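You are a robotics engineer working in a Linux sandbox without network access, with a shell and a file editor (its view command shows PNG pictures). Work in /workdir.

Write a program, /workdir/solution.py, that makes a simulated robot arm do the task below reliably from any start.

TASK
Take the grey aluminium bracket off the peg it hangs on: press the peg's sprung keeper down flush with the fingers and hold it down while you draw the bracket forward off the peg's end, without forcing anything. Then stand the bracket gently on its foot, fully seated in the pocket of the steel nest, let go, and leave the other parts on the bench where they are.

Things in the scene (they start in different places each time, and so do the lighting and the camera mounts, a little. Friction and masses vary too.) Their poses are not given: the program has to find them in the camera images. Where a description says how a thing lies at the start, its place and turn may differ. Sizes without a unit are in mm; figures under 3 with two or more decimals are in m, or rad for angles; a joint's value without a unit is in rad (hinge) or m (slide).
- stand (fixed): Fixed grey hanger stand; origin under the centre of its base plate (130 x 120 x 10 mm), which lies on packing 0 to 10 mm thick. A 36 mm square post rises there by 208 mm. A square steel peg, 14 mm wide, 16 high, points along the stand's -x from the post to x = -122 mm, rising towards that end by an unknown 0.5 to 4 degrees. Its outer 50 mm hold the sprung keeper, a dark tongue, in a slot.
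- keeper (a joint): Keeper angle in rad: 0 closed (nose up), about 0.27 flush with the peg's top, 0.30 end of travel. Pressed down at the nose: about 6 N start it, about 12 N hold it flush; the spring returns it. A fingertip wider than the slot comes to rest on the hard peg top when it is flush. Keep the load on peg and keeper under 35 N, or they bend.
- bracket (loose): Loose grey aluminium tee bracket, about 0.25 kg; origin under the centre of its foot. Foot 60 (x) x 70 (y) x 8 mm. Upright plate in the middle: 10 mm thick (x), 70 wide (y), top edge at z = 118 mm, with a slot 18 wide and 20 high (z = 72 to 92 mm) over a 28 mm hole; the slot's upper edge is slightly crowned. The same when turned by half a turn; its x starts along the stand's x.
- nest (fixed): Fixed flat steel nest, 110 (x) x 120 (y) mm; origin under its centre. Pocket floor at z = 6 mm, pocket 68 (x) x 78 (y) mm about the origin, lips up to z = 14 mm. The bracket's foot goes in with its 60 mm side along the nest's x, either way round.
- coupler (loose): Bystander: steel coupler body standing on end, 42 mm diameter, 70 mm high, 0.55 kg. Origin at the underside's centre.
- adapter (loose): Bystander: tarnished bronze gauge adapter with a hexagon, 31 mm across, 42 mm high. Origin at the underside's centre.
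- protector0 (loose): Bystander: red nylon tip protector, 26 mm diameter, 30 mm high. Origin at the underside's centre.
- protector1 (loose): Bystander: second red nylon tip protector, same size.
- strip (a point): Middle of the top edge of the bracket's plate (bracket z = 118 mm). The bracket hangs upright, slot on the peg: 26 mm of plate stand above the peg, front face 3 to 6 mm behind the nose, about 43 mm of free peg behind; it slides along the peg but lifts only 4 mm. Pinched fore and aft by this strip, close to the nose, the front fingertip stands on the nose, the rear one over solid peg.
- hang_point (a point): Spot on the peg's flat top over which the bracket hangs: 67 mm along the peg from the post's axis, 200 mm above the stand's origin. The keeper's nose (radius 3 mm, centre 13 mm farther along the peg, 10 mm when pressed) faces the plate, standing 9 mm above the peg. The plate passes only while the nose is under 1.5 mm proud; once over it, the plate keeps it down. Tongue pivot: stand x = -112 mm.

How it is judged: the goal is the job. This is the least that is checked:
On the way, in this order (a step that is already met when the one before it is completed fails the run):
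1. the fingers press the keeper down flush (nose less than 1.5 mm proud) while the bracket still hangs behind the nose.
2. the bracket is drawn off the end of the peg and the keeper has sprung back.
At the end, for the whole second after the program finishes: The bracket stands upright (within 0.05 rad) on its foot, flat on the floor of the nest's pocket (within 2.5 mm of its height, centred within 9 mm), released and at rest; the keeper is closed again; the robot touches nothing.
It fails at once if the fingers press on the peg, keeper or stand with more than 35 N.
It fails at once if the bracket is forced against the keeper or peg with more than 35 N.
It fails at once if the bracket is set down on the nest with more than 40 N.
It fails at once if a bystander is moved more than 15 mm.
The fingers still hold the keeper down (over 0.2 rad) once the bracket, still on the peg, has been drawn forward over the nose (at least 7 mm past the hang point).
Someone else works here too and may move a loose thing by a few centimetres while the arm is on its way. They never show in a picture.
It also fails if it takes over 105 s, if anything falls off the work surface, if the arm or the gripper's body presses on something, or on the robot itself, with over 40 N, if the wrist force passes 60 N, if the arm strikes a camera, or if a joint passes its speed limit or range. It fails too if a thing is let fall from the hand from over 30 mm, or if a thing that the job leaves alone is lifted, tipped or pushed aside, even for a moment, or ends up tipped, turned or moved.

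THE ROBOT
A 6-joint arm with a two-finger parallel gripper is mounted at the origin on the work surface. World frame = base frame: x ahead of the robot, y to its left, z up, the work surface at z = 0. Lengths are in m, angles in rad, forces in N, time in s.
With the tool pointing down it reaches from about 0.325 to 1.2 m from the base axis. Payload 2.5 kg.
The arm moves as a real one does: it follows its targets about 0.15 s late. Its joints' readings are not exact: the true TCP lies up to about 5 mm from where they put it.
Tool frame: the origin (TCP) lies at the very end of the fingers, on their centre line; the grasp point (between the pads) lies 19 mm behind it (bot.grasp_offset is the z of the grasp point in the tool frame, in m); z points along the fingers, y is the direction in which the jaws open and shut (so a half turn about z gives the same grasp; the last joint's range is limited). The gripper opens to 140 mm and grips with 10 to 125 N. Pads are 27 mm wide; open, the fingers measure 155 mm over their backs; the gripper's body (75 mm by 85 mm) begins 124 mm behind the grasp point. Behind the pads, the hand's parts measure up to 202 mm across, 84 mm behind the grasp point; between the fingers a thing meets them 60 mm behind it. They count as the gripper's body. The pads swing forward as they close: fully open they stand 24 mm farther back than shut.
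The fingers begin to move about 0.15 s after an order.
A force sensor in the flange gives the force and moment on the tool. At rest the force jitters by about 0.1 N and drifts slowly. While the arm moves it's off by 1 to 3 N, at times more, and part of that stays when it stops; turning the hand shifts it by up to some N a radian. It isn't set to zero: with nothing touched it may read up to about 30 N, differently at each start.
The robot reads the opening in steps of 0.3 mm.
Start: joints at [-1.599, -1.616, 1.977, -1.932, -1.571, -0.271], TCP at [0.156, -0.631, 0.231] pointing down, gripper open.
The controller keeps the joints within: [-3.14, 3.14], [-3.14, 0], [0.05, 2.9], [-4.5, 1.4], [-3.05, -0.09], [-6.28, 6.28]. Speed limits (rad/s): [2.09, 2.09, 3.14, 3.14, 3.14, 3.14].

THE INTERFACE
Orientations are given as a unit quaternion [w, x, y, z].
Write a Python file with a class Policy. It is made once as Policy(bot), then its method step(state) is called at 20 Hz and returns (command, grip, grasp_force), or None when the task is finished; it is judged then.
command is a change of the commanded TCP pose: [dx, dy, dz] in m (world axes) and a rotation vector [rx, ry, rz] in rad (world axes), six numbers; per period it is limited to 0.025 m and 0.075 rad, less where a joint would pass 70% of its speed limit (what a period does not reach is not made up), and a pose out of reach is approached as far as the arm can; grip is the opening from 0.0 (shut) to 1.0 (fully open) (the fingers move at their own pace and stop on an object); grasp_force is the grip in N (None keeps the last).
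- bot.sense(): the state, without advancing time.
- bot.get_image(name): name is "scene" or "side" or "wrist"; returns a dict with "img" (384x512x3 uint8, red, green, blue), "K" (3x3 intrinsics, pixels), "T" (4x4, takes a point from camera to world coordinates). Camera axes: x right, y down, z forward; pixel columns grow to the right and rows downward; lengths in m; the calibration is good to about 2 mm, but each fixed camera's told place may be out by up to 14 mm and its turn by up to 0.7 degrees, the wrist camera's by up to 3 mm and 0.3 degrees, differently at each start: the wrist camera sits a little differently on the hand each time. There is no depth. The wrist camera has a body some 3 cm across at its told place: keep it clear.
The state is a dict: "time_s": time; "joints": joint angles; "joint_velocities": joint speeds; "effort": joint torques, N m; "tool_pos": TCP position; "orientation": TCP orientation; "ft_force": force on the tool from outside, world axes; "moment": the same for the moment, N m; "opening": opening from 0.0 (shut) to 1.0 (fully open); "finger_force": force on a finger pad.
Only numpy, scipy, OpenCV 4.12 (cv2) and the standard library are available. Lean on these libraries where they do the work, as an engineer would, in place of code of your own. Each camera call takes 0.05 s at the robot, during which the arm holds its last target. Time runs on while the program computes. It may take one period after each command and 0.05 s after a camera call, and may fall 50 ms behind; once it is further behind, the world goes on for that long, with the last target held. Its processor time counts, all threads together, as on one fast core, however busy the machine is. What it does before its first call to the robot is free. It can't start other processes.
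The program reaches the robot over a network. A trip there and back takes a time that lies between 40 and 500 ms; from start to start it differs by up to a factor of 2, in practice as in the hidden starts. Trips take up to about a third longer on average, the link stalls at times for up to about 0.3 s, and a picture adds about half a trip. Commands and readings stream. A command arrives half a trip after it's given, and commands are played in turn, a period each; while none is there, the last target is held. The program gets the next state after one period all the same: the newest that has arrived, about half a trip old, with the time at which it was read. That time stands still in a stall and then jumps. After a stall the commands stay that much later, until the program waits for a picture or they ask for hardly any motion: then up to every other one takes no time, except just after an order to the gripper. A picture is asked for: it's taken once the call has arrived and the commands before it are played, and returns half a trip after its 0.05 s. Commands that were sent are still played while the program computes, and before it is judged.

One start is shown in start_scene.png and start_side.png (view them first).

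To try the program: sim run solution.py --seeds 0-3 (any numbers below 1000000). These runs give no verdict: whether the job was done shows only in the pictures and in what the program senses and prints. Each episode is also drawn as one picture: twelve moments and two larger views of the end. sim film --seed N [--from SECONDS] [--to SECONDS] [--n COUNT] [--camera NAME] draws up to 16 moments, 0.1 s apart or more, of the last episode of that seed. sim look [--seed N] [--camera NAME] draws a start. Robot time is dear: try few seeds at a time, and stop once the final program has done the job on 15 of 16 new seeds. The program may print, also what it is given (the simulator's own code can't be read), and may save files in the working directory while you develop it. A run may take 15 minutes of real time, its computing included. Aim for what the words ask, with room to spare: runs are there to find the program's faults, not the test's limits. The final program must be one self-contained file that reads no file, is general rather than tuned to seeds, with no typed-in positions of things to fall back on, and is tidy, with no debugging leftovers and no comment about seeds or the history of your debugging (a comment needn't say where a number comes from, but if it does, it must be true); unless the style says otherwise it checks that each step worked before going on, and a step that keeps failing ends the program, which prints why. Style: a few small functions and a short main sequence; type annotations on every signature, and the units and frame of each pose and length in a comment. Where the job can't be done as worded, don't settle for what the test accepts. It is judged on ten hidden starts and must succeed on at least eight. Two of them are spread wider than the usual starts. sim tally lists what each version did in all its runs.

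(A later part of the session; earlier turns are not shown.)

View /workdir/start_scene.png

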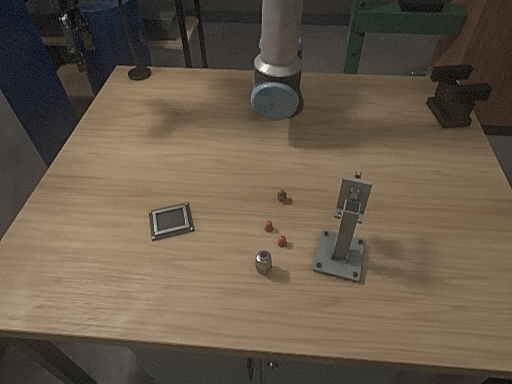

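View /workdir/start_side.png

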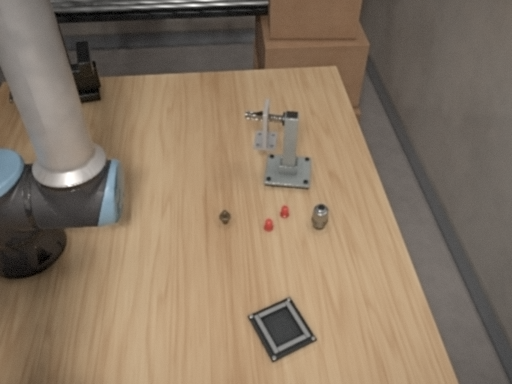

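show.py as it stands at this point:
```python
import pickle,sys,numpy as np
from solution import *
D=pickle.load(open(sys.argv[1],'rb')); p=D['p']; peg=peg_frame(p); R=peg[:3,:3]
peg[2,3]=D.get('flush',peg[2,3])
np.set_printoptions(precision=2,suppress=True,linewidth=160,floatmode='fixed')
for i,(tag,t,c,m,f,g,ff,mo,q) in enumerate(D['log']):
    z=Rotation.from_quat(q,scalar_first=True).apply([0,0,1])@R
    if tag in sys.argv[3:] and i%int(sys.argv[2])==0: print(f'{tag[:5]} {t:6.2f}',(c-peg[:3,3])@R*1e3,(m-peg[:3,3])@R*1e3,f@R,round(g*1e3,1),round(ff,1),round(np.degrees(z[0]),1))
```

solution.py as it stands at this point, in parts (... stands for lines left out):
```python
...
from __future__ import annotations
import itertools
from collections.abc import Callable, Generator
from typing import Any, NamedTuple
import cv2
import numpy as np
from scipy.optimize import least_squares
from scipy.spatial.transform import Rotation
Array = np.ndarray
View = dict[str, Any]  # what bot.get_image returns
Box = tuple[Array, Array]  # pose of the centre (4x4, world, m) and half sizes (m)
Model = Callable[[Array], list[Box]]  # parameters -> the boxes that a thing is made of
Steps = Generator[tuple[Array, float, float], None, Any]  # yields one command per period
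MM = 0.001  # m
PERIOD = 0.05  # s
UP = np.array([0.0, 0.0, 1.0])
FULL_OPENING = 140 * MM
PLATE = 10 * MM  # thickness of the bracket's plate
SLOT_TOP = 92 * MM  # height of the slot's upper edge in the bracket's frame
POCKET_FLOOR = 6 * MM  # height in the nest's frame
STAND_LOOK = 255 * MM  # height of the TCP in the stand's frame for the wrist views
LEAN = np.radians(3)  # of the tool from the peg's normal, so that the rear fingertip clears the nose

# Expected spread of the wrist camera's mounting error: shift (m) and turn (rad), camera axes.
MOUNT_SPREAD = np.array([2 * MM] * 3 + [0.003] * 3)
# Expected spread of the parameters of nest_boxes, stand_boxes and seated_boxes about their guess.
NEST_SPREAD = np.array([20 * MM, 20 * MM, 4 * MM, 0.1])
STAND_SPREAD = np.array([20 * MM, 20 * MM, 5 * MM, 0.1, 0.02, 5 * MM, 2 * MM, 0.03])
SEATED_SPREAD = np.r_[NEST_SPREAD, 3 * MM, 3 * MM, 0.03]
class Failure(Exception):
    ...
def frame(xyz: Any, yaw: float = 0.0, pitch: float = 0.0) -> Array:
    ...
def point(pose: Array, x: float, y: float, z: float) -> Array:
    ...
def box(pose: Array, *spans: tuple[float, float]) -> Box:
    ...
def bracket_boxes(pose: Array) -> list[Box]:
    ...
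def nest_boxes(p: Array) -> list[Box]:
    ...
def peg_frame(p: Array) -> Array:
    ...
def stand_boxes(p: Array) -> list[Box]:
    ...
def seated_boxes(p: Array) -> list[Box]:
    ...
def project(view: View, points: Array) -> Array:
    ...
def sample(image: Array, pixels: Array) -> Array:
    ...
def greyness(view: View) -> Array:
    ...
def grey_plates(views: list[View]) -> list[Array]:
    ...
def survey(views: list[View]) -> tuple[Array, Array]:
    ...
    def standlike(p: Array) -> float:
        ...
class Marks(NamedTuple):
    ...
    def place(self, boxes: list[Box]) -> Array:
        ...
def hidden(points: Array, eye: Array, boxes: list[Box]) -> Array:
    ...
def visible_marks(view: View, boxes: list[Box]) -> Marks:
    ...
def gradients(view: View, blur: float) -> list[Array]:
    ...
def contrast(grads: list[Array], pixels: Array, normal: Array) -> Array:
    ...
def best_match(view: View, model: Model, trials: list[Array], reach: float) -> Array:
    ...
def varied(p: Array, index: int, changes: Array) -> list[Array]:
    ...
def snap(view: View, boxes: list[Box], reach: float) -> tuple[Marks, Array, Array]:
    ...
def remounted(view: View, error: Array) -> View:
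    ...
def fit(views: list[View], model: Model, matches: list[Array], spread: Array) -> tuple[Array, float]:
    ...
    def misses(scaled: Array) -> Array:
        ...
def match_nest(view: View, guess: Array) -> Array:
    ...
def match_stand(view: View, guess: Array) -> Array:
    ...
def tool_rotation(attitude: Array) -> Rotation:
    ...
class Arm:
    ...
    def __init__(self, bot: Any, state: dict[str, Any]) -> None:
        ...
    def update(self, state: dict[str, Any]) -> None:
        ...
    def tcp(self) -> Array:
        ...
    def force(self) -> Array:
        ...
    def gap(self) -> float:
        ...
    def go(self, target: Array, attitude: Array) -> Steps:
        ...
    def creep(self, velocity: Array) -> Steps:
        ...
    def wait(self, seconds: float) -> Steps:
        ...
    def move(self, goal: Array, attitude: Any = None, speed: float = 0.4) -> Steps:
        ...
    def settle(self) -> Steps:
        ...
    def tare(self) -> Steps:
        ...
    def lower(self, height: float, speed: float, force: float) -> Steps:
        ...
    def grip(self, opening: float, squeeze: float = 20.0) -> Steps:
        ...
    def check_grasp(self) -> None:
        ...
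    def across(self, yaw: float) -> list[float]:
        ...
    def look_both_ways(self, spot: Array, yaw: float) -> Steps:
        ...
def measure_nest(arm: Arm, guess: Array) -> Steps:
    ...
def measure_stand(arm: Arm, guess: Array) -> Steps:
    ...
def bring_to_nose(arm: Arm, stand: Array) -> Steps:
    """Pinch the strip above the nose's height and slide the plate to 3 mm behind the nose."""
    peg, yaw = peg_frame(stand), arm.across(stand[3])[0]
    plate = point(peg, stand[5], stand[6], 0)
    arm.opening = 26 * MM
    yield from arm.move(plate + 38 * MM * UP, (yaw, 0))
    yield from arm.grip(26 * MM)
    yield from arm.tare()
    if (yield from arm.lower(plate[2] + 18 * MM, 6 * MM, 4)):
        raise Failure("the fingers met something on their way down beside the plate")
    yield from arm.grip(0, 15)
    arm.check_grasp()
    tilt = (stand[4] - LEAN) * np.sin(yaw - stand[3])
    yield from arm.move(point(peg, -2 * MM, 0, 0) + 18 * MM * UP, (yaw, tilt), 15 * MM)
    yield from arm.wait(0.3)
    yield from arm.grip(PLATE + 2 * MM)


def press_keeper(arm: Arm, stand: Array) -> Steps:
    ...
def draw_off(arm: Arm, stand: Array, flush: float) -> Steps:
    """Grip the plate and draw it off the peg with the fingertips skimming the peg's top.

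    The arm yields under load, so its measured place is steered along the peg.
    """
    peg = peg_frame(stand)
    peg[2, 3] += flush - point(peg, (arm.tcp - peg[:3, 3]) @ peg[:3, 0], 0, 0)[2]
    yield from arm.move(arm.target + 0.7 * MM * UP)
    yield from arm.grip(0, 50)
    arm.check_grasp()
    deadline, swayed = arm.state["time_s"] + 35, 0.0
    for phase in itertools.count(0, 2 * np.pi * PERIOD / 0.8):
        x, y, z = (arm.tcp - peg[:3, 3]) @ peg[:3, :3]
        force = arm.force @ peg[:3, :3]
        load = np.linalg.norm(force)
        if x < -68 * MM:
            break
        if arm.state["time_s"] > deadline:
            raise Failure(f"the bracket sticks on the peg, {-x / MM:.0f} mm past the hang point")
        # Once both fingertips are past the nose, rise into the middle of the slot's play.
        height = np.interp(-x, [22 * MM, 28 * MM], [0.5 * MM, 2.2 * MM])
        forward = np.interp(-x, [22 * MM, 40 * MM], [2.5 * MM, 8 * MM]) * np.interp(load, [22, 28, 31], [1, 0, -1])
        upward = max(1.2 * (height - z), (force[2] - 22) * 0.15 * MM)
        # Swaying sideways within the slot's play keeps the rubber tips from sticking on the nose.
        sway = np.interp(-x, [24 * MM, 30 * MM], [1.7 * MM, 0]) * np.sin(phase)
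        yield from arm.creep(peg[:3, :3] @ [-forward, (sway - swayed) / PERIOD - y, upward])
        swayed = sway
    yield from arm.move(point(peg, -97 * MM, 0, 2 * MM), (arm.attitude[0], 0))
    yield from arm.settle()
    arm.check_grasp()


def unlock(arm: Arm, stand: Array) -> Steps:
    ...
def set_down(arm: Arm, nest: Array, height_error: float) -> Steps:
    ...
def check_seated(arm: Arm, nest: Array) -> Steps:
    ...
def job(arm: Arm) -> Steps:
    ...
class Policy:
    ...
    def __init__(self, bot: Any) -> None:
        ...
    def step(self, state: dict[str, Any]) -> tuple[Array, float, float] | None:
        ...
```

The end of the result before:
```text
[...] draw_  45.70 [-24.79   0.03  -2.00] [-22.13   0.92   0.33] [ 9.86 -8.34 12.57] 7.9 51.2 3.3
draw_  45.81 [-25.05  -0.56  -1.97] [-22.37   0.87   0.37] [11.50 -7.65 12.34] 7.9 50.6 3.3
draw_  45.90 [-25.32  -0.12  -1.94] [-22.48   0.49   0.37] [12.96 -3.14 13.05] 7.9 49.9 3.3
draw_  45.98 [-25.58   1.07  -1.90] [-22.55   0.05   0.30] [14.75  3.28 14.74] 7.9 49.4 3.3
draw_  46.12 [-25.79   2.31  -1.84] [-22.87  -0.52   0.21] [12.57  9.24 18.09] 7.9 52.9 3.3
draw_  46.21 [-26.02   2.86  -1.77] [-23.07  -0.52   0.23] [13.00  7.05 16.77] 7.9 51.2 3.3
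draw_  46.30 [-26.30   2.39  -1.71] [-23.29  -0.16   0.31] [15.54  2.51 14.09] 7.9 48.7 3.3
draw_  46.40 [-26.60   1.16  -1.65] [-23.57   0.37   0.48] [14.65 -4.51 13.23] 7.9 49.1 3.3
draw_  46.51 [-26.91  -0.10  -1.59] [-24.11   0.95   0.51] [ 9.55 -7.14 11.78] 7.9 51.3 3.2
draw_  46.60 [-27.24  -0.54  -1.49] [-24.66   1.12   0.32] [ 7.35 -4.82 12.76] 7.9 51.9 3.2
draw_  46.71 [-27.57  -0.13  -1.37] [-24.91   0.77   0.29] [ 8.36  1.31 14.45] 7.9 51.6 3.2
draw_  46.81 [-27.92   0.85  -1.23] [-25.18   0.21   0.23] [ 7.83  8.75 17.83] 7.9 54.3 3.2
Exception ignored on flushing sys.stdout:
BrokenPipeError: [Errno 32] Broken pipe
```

```bash
cd /workdir; python3 - <<'E'
s=open('solution.py').read()
s=s.replace('''    deadline, swayed = arm.state["time_s"] + 35, 0.0
    for phase in itertools.count(0, 2 * np.pi * PERIOD / 0.8):
''','''    deadline = arm.state["time_s"] + 35
    while True:
''')
a=s.index("        # Swaying"); b=s.index("    yield from arm.move(point(peg, -97")
s=s[:a]+"        yield from arm.creep(peg[:3, :3] @ [-forward, -y, upward])\n"+s[b:]
s=s.replace("np.radians(3)  #","np.radians(4.2)  #").replace("point(peg, -2 * MM, 0, 0) + 18","point(peg, -3.7 * MM, 0, 0) + 18")
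s=s.replace("[22, 28, 31], [1, 0, -1]","[24, 31, 33], [1, 0, -1]").replace('"time_s"] + 35','"time_s"] + 30')
open('solution.py','w').write(s)
E
cat solution.py wrap.py > dev.py; sim run dev.py --seeds 3,5 |grep -v fit ; python3 show.py data/r_596.pkl 3 bring_to_nose | tail -14; python3 show.py data/r_596.pkl 10 press_keeper;  python3 show.py data/r_596.pkl 3 draw_off | head -80;echo; python3 show.py data/r_2224.pkl 3 draw_off | head -80
```

```text
seed 3: ran (66.85 s, 1.05 s of it while the program computed)
  peaks (forces smoothed over 0.04 s; joint_speed as a share of its limit): {'wrist_N': 24.97, 'joint_speed': 0.44}
  printed:
    id 596
    measure_nest 0.0-11.0s  
    measure_stand 11.0-17.9s  
    bring_to_nose 17.9-25.3s peak 1.9 
    press_keeper 25.3-33.6s peak 23.6 flush-vision 3.3
    draw_off 33.6-51.2s peak 27.1 
    seat -0.0013323358306338573 4.301213703799036
    set_down 51.2-64.3s peak 10.6 
    Done: the bracket stands in the nest.
seed 5: ran (67.98 s, 1.16 s of it while the program computed)
  peaks (forces smoothed over 0.04 s; joint_speed as a share of its limit): {'wrist_N': 24.47, 'joint_speed': 0.44}
  printed:
    id 2224
    measure_nest 0.0-11.7s  
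    measure_stand 11.7-18.7s  
    bring_to_nose 18.7-26.3s peak 2.0 
    press_keeper 26.3-34.2s peak 19.7 flush-vision 4.34
    draw_off 34.2-52.2s peak 24.4 
    seat 0.04525790487082404 4.317144064568723
    set_down 52.2-65.3s peak 10.6 
    Done: the bracket stands in the nest.
seed 3 drawn, picture: /workdir/pics/film_26_3.png
seed 5 drawn, picture: /workdir/pics/film_26_5.png
2 run
bring  23.14 [-1.89  0.01 15.20] [-1.95  0.01 17.47] [-0.00  0.21  0.01] 25.9 0.0 1.1
bring  23.32 [-1.88  0.01 14.60] [-1.94  0.02 16.41] [0.51 0.24 0.07] 25.9 0.0 1.1
bring  23.47 [-1.88  0.01 14.60] [-1.93  0.02 15.52] [ 0.02  0.34 -0.45] 25.9 0.0 1.1
bring  23.62 [-1.88  0.01 14.60] [-1.92  0.04 14.76] [ 0.09  0.24 -0.41] 25.9 0.0 1.1
bring  23.76 [-1.88  0.01 14.60] [-1.86 -0.01 14.70] [-0.15  0.50  0.83] 8.9 18.5 1.1
bring  23.91 [-1.88  0.01 14.60] [-1.86 -0.02 14.71] [-0.31  0.55  1.07] 8.9 18.5 1.1
bring  24.07 [-2.61  0.01 14.63] [-1.87 -0.04 14.70] [-0.46  0.60  1.00] 8.9 18.5 1.1
bring  24.21 [-3.99  0.00 14.70] [-1.86 -0.05 14.69] [-0.35  0.51  1.22] 8.9 18.5 1.1
bring  24.36 [-3.99  0.00 14.70] [-2.10 -0.05 14.73] [1.28 0.32 0.28] 8.9 18.4 1.7
bring  24.51 [-3.99  0.00 14.70] [-3.47 -0.01 14.73] [-0.05 -0.02  0.63] 8.9 18.4 3.5
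bring  24.64 [-3.99  0.00 14.70] [-3.95  0.02 14.74] [ 0.47  0.04 -0.12] 8.9 18.4 4.1
bring  24.80 [-3.99  0.00 14.70] [-3.98 -0.02 14.75] [ 0.27  0.23 -0.08] 8.6 19.9 4.2
bring  24.94 [-3.99  0.00 14.70] [-4.01  0.00 14.70] [ 0.11  0.25 -0.49] 12.1 0.0 4.2
bring  25.08 [-3.99  0.00 14.70] [-4.02  0.03 14.66] [-0.08  0.34 -0.36] 12.1 0.0 4.2
press  25.61 [-3.98  0.00 14.40] [-4.01  0.01 14.70] [-0.12 -0.04  0.07] 12.1 0.0 4.2
press  26.11 [-3.95  0.00 12.90] [-3.99 -0.01 13.99] [-0.04  0.10  0.01] 12.1 0.0 4.2
press  26.60 [-3.93  0.00 11.40] [-3.95  0.00 12.53] [0.11 0.05 0.41] 12.1 0.0 4.2
press  27.11 [-3.90  0.00  9.90] [-3.94  0.01 11.00] [ 0.14 -0.25  0.17] 12.1 0.0 4.2
press  27.61 [-3.87  0.00  8.40] [-3.90 -0.01  9.50] [ 0.09 -0.30  0.15] 12.1 0.1 4.2
press  28.08 [-3.84  0.00  6.90] [-3.64 -0.14  8.54] [-1.05  1.18  6.37] 12.1 3.2 4.2
press  28.60 [-3.81  0.00  5.40] [-3.27 -0.23  7.35] [1.62 2.30 8.56] 12.1 4.1 4.3
press  29.11 [-3.78  0.00  3.90] [-2.94 -0.22  6.07] [ 4.23  3.47 10.57] 12.1 4.9 4.3
press  29.61 [-3.75  0.00  2.40] [-2.65 -0.28  4.87] [ 5.90  4.39 12.68] 12.1 5.9 4.4
press  30.09 [-3.72  0.00  0.90] [-2.36 -0.34  3.69] [ 8.10  4.76 14.38] 12.1 6.4 4.4
press  30.61 [-3.69  0.00 -0.27] [-2.08 -0.39  2.36] [10.00  5.16 15.04] 12.1 6.9 4.4
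press  31.10 [-3.69  0.00 -0.67] [-1.93 -0.41  1.62] [10.80  5.70 15.81] 12.1 7.2 4.4
press  31.61 [-3.68  0.00 -1.07] [-1.88 -0.41  1.27] [11.57  5.86 16.00] 12.1 7.2 4.5
press  32.08 [-3.67  0.00 -1.47] [-1.82 -0.42  0.90] [12.07  5.95 15.99] 12.1 7.3 4.5
press  32.61 [-3.66  0.00 -1.87] [-1.75 -0.42  0.54] [12.21  5.53 15.68] 12.1 7.1 4.5
press  33.11 [-3.66  0.00 -2.27] [-1.70 -0.46  0.20] [12.74  6.18 16.63] 12.1 7.4 4.5
draw_  33.64 [-3.65  0.00 -2.39] [-1.62 -0.48 -0.05] [11.50  7.36 19.87] 12.1 9.1 4.5
draw_  33.80 [-3.66  0.00 -1.93] [-1.59 -0.49 -0.10] [10.88  7.75 21.17] 12.1 9.8 4.5
draw_  33.96 [-3.66  0.00 -1.93] [-1.61 -0.50 -0.05] [11.36  7.35 19.64] 12.1 9.2 4.5
draw_  34.12 [-3.66  0.00 -1.93] [-1.70 -0.45  0.12] [13.04  5.97 15.93] 12.1 7.3 4.5
draw_  34.25 [-3.66  0.00 -1.93] [-1.86 -0.49  0.27] [ 9.81  6.74 18.72] 7.9 62.8 4.5
draw_  34.39 [-3.66  0.00 -1.93] [-1.86 -0.48  0.27] [ 9.10  6.49 19.10] 7.9 64.0 4.5
draw_  34.56 [-3.79  0.02 -1.92] [-1.85 -0.50  0.30] [ 9.18  6.79 18.73] 7.9 64.0 4.5
draw_  34.72 [-4.16  0.10 -1.88] [-1.86 -0.48  0.27] [ 9.29  6.65 18.86] 7.9 64.0 4.5
draw_  34.85 [-4.54  0.17 -1.85] [-1.90 -0.48  0.28] [10.11  6.29 18.18] 7.9 64.0 4.5
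draw_  35.01 [-4.91  0.24 -1.82] [-2.04 -0.42  0.32] [13.57  5.60 15.70] 7.9 65.0 4.5
draw_  35.16 [-5.29  0.30 -1.79] [-2.34 -0.39  0.36] [14.85  4.57 14.63] 7.9 65.7 4.5
draw_  35.31 [-5.66  0.36 -1.78] [-2.69 -0.39  0.43] [14.02  3.05 14.00] 7.9 65.9 4.5
draw_  35.46 [-6.04  0.42 -1.77] [-3.09 -0.42  0.42] [15.05  2.53 13.85] 7.9 66.2 4.5
draw_  35.60 [-6.41  0.48 -1.78] [-3.37 -0.41  0.52] [16.08  2.01 14.23] 7.9 67.0 4.5
draw_  35.73 [-6.79  0.55 -1.80] [-3.56 -0.42  0.65] [17.80  1.97 14.72] 7.9 68.6 4.5
draw_  35.91 [-7.14  0.61 -1.86] [-3.80 -0.44  0.86] [19.76  2.07 15.26] 7.9 70.5 4.5
draw_  36.06 [-7.50  0.67 -1.92] [-4.55 -0.39  0.59] [14.29 -0.02 13.75] 7.9 65.6 4.5
draw_  36.21 [-7.88  0.73 -1.92] [-4.97 -0.38  0.49] [14.35 -0.25 13.74] 7.9 65.8 4.5
draw_  36.37 [-8.25  0.78 -1.93] [-5.19 -0.36  0.55] [16.34 -0.12 14.14] 7.9 67.1 4.5
draw_  36.51 [-8.63  0.84 -1.95] [-5.53 -0.32  0.55] [15.23 -0.42 13.83] 7.9 66.8 4.5
draw_  36.65 [-9.00  0.88 -1.97] [-5.97 -0.28  0.52] [14.35 -0.88 13.77] 7.9 66.0 4.5
draw_  36.80 [-9.38  0.92 -1.96] [-6.42 -0.24  0.42] [14.13 -1.19 13.49] 7.9 65.1 4.5
draw_  36.96 [-9.75  0.95 -1.94] [-6.98 -0.17  0.31] [10.90 -1.36 14.33] 7.9 62.6 4.5
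draw_  37.08 [-10.13   0.97  -1.90] [-7.48 -0.13  0.25] [ 8.52 -0.70 15.76] 7.9 60.1 4.4
draw_  37.26 [-10.50   0.99  -1.86] [-8.01 -0.10  0.23] [ 7.90 -0.73 15.90] 7.9 58.0 4.4
draw_  37.42 [-10.88   1.00  -1.82] [-8.41 -0.06  0.25] [ 8.28 -0.84 15.52] 7.9 55.5 4.4
draw_  37.56 [-11.25   1.00  -1.78] [-8.76 -0.03  0.25] [ 9.27 -0.71 14.88] 7.9 52.8 4.4
draw_  37.71 [-11.63   1.00  -1.74] [-9.08  0.03  0.26] [ 9.96 -0.69 13.96] 7.9 51.1 4.4
draw_  37.83 [-12.00   1.00  -1.71] [-9.41  0.05  0.29] [ 9.96 -0.46 13.78] 7.9 50.9 4.4
draw_  37.98 [-12.38   0.98  -1.67] [-9.88  0.10  0.27] [ 7.88  0.10 14.74] 7.9 51.5 4.4
draw_  38.15 [-12.75   0.97  -1.63] [-10.39   0.11   0.24] [ 6.31 -0.05 15.15] 7.9 51.8 4.4
draw_  38.31 [-13.13   0.95  -1.60] [-10.86   0.09   0.25] [ 5.08 -0.16 15.31] 7.9 52.0 4.4
draw_  38.46 [-13.50   0.94  -1.56] [-11.30   0.10   0.23] [ 4.66 -0.22 15.26] 7.9 52.0 4.4
draw_  38.58 [-13.88   0.92  -1.52] [-11.67   0.09   0.23] [ 3.86 -0.39 15.35] 7.9 52.1 4.4
draw_  38.75 [-14.25   0.91  -1.48] [-12.13   0.08   0.27] [ 3.08 -0.15 15.28] 7.9 52.2 4.4
draw_  38.90 [-14.63   0.90  -1.44] [-12.59   0.05   0.24] [ 2.11 -0.17 15.69] 7.9 52.4 4.4
draw_  39.06 [-15.00   0.90  -1.40] [-13.02   0.08   0.27] [ 2.29 -0.03 15.62] 7.9 52.3 4.4
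draw_  39.21 [-15.38   0.89  -1.36] [-13.44   0.05   0.26] [ 1.94 -0.15 15.57] 7.9 52.1 4.4
draw_  39.36 [-15.75   0.88  -1.32] [-13.82   0.08   0.27] [ 2.36  0.01 15.01] 7.9 51.8 4.3
draw_  39.51 [-16.13   0.86  -1.29] [-14.20   0.08   0.29] [ 2.30  0.03 14.83] 7.9 51.6 4.3
draw_  39.66 [-16.50   0.85  -1.26] [-14.62   0.05   0.29] [ 1.72  0.05 14.77] 7.9 51.5 4.3
draw_  39.82 [-16.88   0.84  -1.23] [-15.03   0.06   0.29] [ 1.21  0.07 14.73] 7.9 51.4 4.3
draw_  39.96 [-17.25   0.83  -1.20] [-15.40   0.06   0.32] [ 1.34 -0.35 14.48] 7.9 51.3 4.3
draw_  40.11 [-17.63   0.82  -1.17] [-15.80   0.08   0.30] [ 1.39 -0.23 14.34] 7.9 51.2 4.3
draw_  40.26 [-18.00   0.81  -1.14] [-16.21   0.06   0.31] [ 0.94 -0.01 13.91] 7.9 51.1 4.3
draw_  40.40 [-18.38   0.80  -1.11] [-16.53   0.06   0.34] [ 1.40 -0.34 13.40] 7.9 50.5 4.3
draw_  40.57 [-18.75   0.79  -1.10] [-16.89   0.07   0.38] [ 2.62 -0.59 12.68] 7.9 49.9 4.3
draw_  40.71 [-19.13   0.78  -1.08] [-17.17   0.08   0.42] [ 3.87 -0.34 12.00] 7.9 49.5 4.4
draw_  40.85 [-19.50   0.77  -1.08] [-17.45   0.07   0.45] [ 5.58  0.00 12.04] 7.9 49.5 4.4
draw_  41.01 [-19.88   0.76  -1.10] [-17.64   0.04   0.63] [ 7.60  0.21 12.25] 7.9 49.2 4.4
draw_  41.14 [-20.25   0.76  -1.14] [-17.83   0.02   0.74] [ 9.21  0.52 12.97] 7.9 48.9 4.4
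draw_  41.31 [-20.63   0.76  -1.21] [-18.03  -0.00   0.90] [11.70  0.86 13.12] 7.9 48.6 4.4
draw_  41.46 [-21.00   0.76  -1.29] [-18.50  -0.04   0.81] [10.21  0.11 12.45] 7.9 49.2 4.4
draw_  41.61 [-21.38   0.77  -1.36] [-18.72  -0.06   0.88] [11.96  0.67 12.76] 7.9 49.2 4.4
draw_  41.75 [-21.75   0.78  -1.44] [-18.88  -0.07   0.95] [14.31  0.80 13.46] 7.9 48.8 4.5
draw_  41.90 [-22.13   0.79  -1.53] [-19.09  -0.10   1.03] [16.03  1.18 14.20] 7.9 48.9 4.5
draw_  42.06 [-22.50   0.81  -1.64] [-19.40  -0.10   1.02] [12.46  0.78 13.06] 7.9 49.4 4.5
draw_  42.21 [-22.88   0.82  -1.69] [-20.10  -0.07   0.67] [12.70 -0.20 12.76] 7.9 49.2 4.5
draw_  42.35 [-23.25   0.84  -1.72] [-20.37  -0.10   0.64] [12.73  0.04 12.58] 7.9 49.2 4.5
draw_  42.51 [-23.63   0.85  -1.74] [-20.80  -0.10   0.53] [14.41 -0.13 12.95] 7.9 48.7 4.5
draw_  42.65 [-24.00   0.87  -1.75] [-21.15  -0.09   0.52] [12.94  0.06 12.94] 7.9 49.0 4.5
draw_  42.81 [-24.38   0.88  -1.76] [-21.46  -0.12   0.56] [14.17  0.07 13.11] 7.9 48.7 4.5
draw_  42.93 [-24.75   0.90  -1.76] [-21.85  -0.11   0.47] [13.90 -0.29 13.02] 7.9 48.7 4.5
draw_  43.11 [-25.13   0.91  -1.76] [-22.35  -0.04   0.42] [12.85 -0.69 12.46] 7.9 49.1 4.5
draw_  43.26 [-25.53   0.92  -1.74] [-22.59  -0.08   0.53] [14.85  0.04 13.37] 7.9 48.3 4.5
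draw_  43.41 [-25.95   0.93  -1.69] [-23.03  -0.07   0.49] [14.17 -0.71 13.23] 7.9 48.5 4.5
draw_  43.55 [-26.38   0.94  -1.64] [-23.33  -0.08   0.57] [14.64 -0.23 13.45] 7.9 48.2 4.5
draw_  43.71 [-26.83   0.95  -1.58] [-23.77  -0.05   0.58] [14.54 -0.66 13.20] 7.9 48.2 4.5
draw_  43.85 [-27.30   0.95  -1.49] [-24.36  -0.02   0.49] [12.90 -0.81 13.03] 7.9 48.9 4.5
draw_  44.01 [-27.81   0.95  -1.32] [-25.21   0.03   0.30] [ 7.33 -0.67 13.12] 7.9 51.1 4.4
draw_  44.15 [-28.35   0.94  -1.11] [-25.60   0.06   0.35] [ 8.64 -0.60 12.42] 7.9 50.5 4.4
draw_  44.29 [-28.90   0.93  -0.90] [-26.10   0.10   0.42] [ 8.68 -0.62 12.09] 7.9 50.3 4.4
draw_  44.45 [-29.48   0.92  -0.69] [-26.66   0.10   0.62] [ 8.13 -0.68 12.08] 7.9 50.3 4.4
draw_  44.62 [-30.09   0.90  -0.48] [-27.29   0.11   0.82] [ 8.04 -0.31 11.90] 7.9 50.4 4.4
draw_  44.76 [-30.72   0.89  -0.28] [-27.86   0.09   1.01] [ 8.14 -0.30 11.79] 7.9 50.4 4.4
draw_  44.88 [-31.38   0.87  -0.09] [-28.37   0.11   1.17] [ 7.45 -0.37 11.68] 7.9 50.5 4.4
draw_  45.06 [-32.07   0.86   0.07] [-29.13   0.11   1.38] [ 7.35 -0.27 11.55] 7.9 50.6 4.4
draw_  45.20 [-32.79   0.84   0.19] [-29.75   0.11   1.53] [ 7.32 -0.41 11.56] 7.9 50.7 4.4
draw_  45.34 [-33.55   0.82   0.29] [-30.42   0.10   1.68] [ 6.77  0.03 11.44] 7.9 50.8 4.4
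draw_  45.49 [-34.33   0.81   0.36] [-31.15   0.10   1.78] [ 6.93  0.20 11.54] 7.9 50.9 4.4

draw_  34.32 [-3.56  0.00 -2.18] [-1.70 -0.31 -0.12] [ 7.49  4.98 18.36] 12.1 8.8 4.5
draw_  34.46 [-3.58  0.00 -1.94] [-1.67 -0.32 -0.18] [ 7.17  5.38 19.13] 12.1 9.3 4.5
draw_  34.61 [-3.58  0.00 -1.94] [-1.70 -0.29 -0.09] [ 7.67  5.00 17.53] 12.1 8.4 4.5
draw_  34.77 [-3.58  0.00 -1.94] [-1.78 -0.26  0.11] [ 9.22  4.32 14.18] 12.1 6.8 4.5
draw_  34.92 [-3.58  0.00 -1.94] [-2.03 -0.30  0.21] [ 3.63  4.53 18.43] 7.9 60.1 4.4
draw_  35.08 [-3.58  0.00 -1.94] [-2.03 -0.30  0.20] [ 3.82  4.59 18.34] 7.9 60.1 4.4
draw_  35.21 [-3.83  0.03 -1.92] [-2.03 -0.31  0.20] [ 3.81  4.42 18.31] 7.9 60.1 4.4
draw_  35.36 [-4.20  0.08 -1.89] [-2.04 -0.30  0.20] [ 3.83  4.61 18.31] 7.9 60.1 4.4
draw_  35.52 [-4.58  0.12 -1.87] [-2.08 -0.32  0.23] [ 5.19  4.44 17.31] 7.9 60.2 4.4
draw_  35.65 [-4.95  0.16 -1.85] [-2.22 -0.28  0.25] [ 8.22  3.98 15.36] 7.9 61.5 4.5
draw_  35.79 [-5.33  0.20 -1.83] [-2.40 -0.25  0.32] [10.76  3.68 13.69] 7.9 63.5 4.5
draw_  35.98 [-5.70  0.23 -1.83] [-2.66 -0.22  0.43] [13.78  3.60 13.33] 7.9 65.5 4.5
draw_  36.09 [-6.08  0.27 -1.86] [-2.87 -0.25  0.54] [14.34  3.25 13.33] 7.9 65.7 4.5
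draw_  36.24 [-6.45  0.31 -1.90] [-3.15 -0.26  0.63] [15.39  3.07 13.61] 7.9 66.6 4.5
draw_  36.42 [-6.83  0.35 -1.97] [-3.41 -0.27  0.80] [17.32  3.09 13.95] 7.9 68.6 4.5
draw_  36.58 [-7.20  0.39 -2.06] [-3.64 -0.28  0.94] [18.66  2.71 14.33] 7.9 70.1 4.6
draw_  36.72 [-7.57  0.43 -2.15] [-4.38 -0.27  0.60] [13.17  0.52 13.00] 7.9 65.2 4.5
draw_  36.88 [-7.94  0.47 -2.16] [-4.83 -0.27  0.43] [13.79  0.35 13.01] 7.9 65.6 4.5
draw_  37.02 [-8.32  0.52 -2.18] [-5.00 -0.28  0.50] [16.12  0.36 13.58] 7.9 67.0 4.5
draw_  37.17 [-8.69  0.56 -2.20] [-5.39 -0.27  0.46] [14.65  0.07 13.35] 7.9 66.4 4.5
draw_  37.19 [-8.82  0.57 -2.20] [-5.45 -0.25  0.46] [14.87  0.06 13.31] 7.9 66.5 4.5
draw_  37.48 [-8.94  0.58 -2.20] [-6.37 -0.23  0.25] [10.85 -0.52 14.30] 7.9 63.0 4.5
draw_  37.62 [-9.32  0.61 -2.17] [-6.46 -0.22  0.25] [12.20 -0.68 13.70] 7.9 63.3 4.5
draw_  37.76 [-9.69  0.64 -2.14] [-6.87 -0.17  0.17] [ 9.06 -0.58 15.01] 7.9 59.8 4.5
draw_  37.92 [-10.07   0.67  -2.10] [-7.38 -0.17  0.15] [ 6.81 -0.41 16.09] 7.9 56.6 4.5
draw_  38.07 [-10.44   0.69  -2.06] [-7.79 -0.14  0.12] [ 6.02 -0.40 16.27] 7.9 55.1 4.5
draw_  38.21 [-10.82   0.71  -2.02] [-8.12 -0.09  0.17] [ 6.87 -0.56 15.58] 7.9 53.1 4.5
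draw_  38.36 [-11.19   0.72  -1.98] [-8.47 -0.08  0.18] [ 7.67 -0.40 14.80] 7.9 51.7 4.5
draw_  38.52 [-11.57   0.72  -1.95] [-8.83 -0.00  0.19] [ 8.20 -0.47 14.14] 7.9 50.9 4.5
draw_  38.67 [-11.94   0.72  -1.92] [-9.13 -0.01  0.26] [ 8.57 -0.48 13.34] 7.9 50.5 4.5
draw_  38.82 [-12.32   0.71  -1.90] [-9.61  0.07  0.23] [ 7.75 -0.43 14.05] 7.9 51.0 4.5
draw_  38.96 [-12.69   0.71  -1.87] [-10.06   0.06   0.21] [ 5.98  0.04 14.65] 7.9 51.4 4.4
draw_  39.10 [-13.07   0.70  -1.84] [-10.46   0.07   0.20] [ 5.85 -0.13 14.83] 7.9 51.5 4.4
draw_  39.27 [-13.44   0.69  -1.81] [-10.96   0.03   0.18] [ 4.41 -0.39 15.62] 7.9 51.7 4.4
draw_  39.42 [-13.82   0.68  -1.77] [-11.37   0.06   0.20] [ 3.97 -0.28 15.38] 7.9 51.7 4.4
draw_  39.56 [-14.19   0.67  -1.74] [-11.78   0.03   0.20] [ 2.85  0.02 15.99] 7.9 52.0 4.4
draw_  39.73 [-14.57   0.67  -1.71] [-12.28   0.03   0.18] [ 2.10 -0.19 16.04] 7.9 52.2 4.4
draw_  39.87 [-14.94   0.67  -1.68] [-12.70   0.02   0.17] [ 1.23  0.05 16.32] 7.9 52.4 4.4
draw_  40.02 [-15.32   0.66  -1.64] [-13.11   0.02   0.19] [ 1.24  0.04 16.10] 7.9 52.2 4.4
draw_  40.17 [-15.69   0.66  -1.61] [-13.44   0.04   0.21] [ 1.84 -0.21 15.86] 7.9 51.9 4.4
draw_  40.32 [-16.07   0.65  -1.59] [-13.83   0.01   0.25] [ 1.97 -0.06 15.46] 7.9 51.7 4.4
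draw_  40.47 [-16.44   0.65  -1.56] [-14.24   0.05   0.21] [ 1.65 -0.39 15.61] 7.9 51.6 4.4
draw_  40.62 [-16.82   0.64  -1.54] [-14.62   0.05   0.25] [ 1.56 -0.20 15.25] 7.9 51.5 4.4
draw_  40.77 [-17.19   0.63  -1.51] [-15.02   0.04   0.23] [ 1.44 -0.17 15.28] 7.9 51.4 4.4
draw_  40.92 [-17.57   0.63  -1.49] [-15.41   0.02   0.24] [ 0.83 -0.26 15.42] 7.9 51.3 4.4
draw_  41.08 [-17.94   0.62  -1.46] [-15.82   0.07   0.25] [ 0.80 -0.14 15.31] 7.9 51.2 4.4
draw_  41.23 [-18.32   0.61  -1.44] [-16.22   0.05   0.24] [ 1.27 -0.14 15.11] 7.9 51.2 4.4
draw_  41.37 [-18.69   0.61  -1.42] [-16.56   0.04   0.26] [ 1.41 -0.12 14.98] 7.9 50.9 4.4
draw_  41.52 [-19.07   0.60  -1.41] [-16.93   0.04   0.27] [ 2.18 -0.06 14.34] 7.9 50.5 4.4
draw_  41.67 [-19.44   0.60  -1.39] [-17.27   0.05   0.30] [ 3.51  0.01 13.44] 7.9 50.2 4.4
draw_  41.81 [-19.82   0.59  -1.39] [-17.51   0.04   0.33] [ 4.93  0.00 12.77] 7.9 50.0 4.4
draw_  41.97 [-20.19   0.59  -1.38] [-17.89   0.04   0.35] [ 5.03  0.10 12.45] 7.9 49.9 4.4
draw_  42.12 [-20.57   0.58  -1.39] [-18.15   0.03   0.42] [ 7.03  0.25 12.07] 7.9 49.6 4.4
draw_  42.27 [-20.94   0.58  -1.42] [-18.34   0.01   0.58] [ 9.39  0.38 12.26] 7.9 49.5 4.4
draw_  42.38 [-21.32   0.58  -1.45] [-18.70   0.01   0.53] [ 8.02 -0.04 11.77] 7.9 49.7 4.4
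draw_  42.57 [-21.69   0.58  -1.49] [-19.02  -0.03   0.63] [ 9.39  0.10 12.01] 7.9 49.6 4.4
draw_  42.71 [-22.07   0.58  -1.54] [-19.30  -0.01   0.63] [ 9.94  0.11 12.26] 7.9 49.6 4.5
draw_  42.86 [-22.44   0.58  -1.59] [-19.58  -0.02   0.69] [10.68  0.46 12.10] 7.9 49.5 4.5
draw_  43.02 [-22.82   0.59  -1.65] [-19.91  -0.04   0.69] [11.63  0.47 12.19] 7.9 49.5 4.5
draw_  43.17 [-23.19   0.60  -1.71] [-20.25  -0.06   0.71] [11.87  0.18 11.96] 7.9 49.4 4.5
draw_  43.32 [-23.57   0.60  -1.76] [-20.61  -0.04   0.64] [12.13  0.00 12.06] 7.9 49.4 4.5
draw_  43.46 [-23.94   0.61  -1.81] [-20.95  -0.06   0.61] [12.20  0.35 11.96] 7.9 49.4 4.5
draw_  43.62 [-24.32   0.62  -1.85] [-21.36  -0.06   0.55] [12.16  0.03 12.17] 7.9 49.4 4.5
draw_  43.77 [-24.69   0.63  -1.87] [-21.70  -0.05   0.52] [11.47  0.20 12.04] 7.9 49.6 4.5
draw_  43.90 [-25.07   0.64  -1.89] [-22.07  -0.05   0.46] [11.84 -0.04 12.18] 7.9 49.3 4.5
draw_  44.08 [-25.46   0.64  -1.87] [-22.50  -0.04   0.39] [12.20 -0.23 12.21] 7.9 49.3 4.5
draw_  44.21 [-25.87   0.65  -1.85] [-22.83  -0.06   0.41] [12.26 -0.43 12.29] 7.9 49.3 4.5
draw_  44.35 [-26.29   0.66  -1.81] [-23.04  -0.09   0.52] [13.84 -0.22 12.75] 7.9 48.5 4.5
draw_  44.52 [-26.72   0.67  -1.78] [-23.54  -0.04   0.50] [12.78 -0.53 12.39] 7.9 48.9 4.5
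draw_  44.67 [-27.19   0.68  -1.69] [-24.10  -0.03   0.41] [12.34 -0.49 12.40] 7.9 49.1 4.5
draw_  44.83 [-27.68   0.68  -1.56] [-24.78  -0.02   0.32] [ 7.98 -0.63 13.28] 7.9 51.0 4.4
draw_  44.93 [-28.19   0.68  -1.39] [-25.13  -0.01   0.32] [ 8.67 -0.39 12.53] 7.9 50.3 4.4
draw_  45.10 [-28.73   0.68  -1.20] [-25.69   0.03   0.36] [ 8.14 -0.38 12.02] 7.9 50.6 4.4
draw_  45.27 [-29.29   0.68  -1.01] [-26.25   0.02   0.49] [ 8.10 -0.50 11.40] 7.9 50.5 4.4
draw_  45.41 [-29.88   0.67  -0.80] [-26.78   0.05   0.60] [ 8.21 -0.41 11.69] 7.9 50.6 4.4
draw_  45.56 [-30.49   0.66  -0.60] [-27.36   0.07   0.76] [ 7.95 -0.13 11.40] 7.9 50.6 4.4
draw_  45.71 [-31.13   0.65  -0.40] [-27.93   0.06   0.98] [ 7.73 -0.51 11.36] 7.9 50.7 4.4
draw_  45.88 [-31.79   0.64  -0.23] [-28.64   0.07   1.14] [ 7.66 -0.12 11.59] 7.9 50.7 4.4
draw_  46.02 [-32.49   0.63  -0.07] [-29.27   0.06   1.30] [ 7.30 -0.17 11.33] 7.9 50.8 4.4
draw_  46.17 [-33.22   0.62   0.04] [-29.91   0.07   1.47] [ 6.89 -0.03 11.40] 7.9 50.9 4.4
Exception ignored on flushing sys.stdout:
BrokenPipeError: [Errno 32] Broken pipe
Exception ignored on flushing sys.stdout:
BrokenPipeError: [Errno 32] Broken pipe
```

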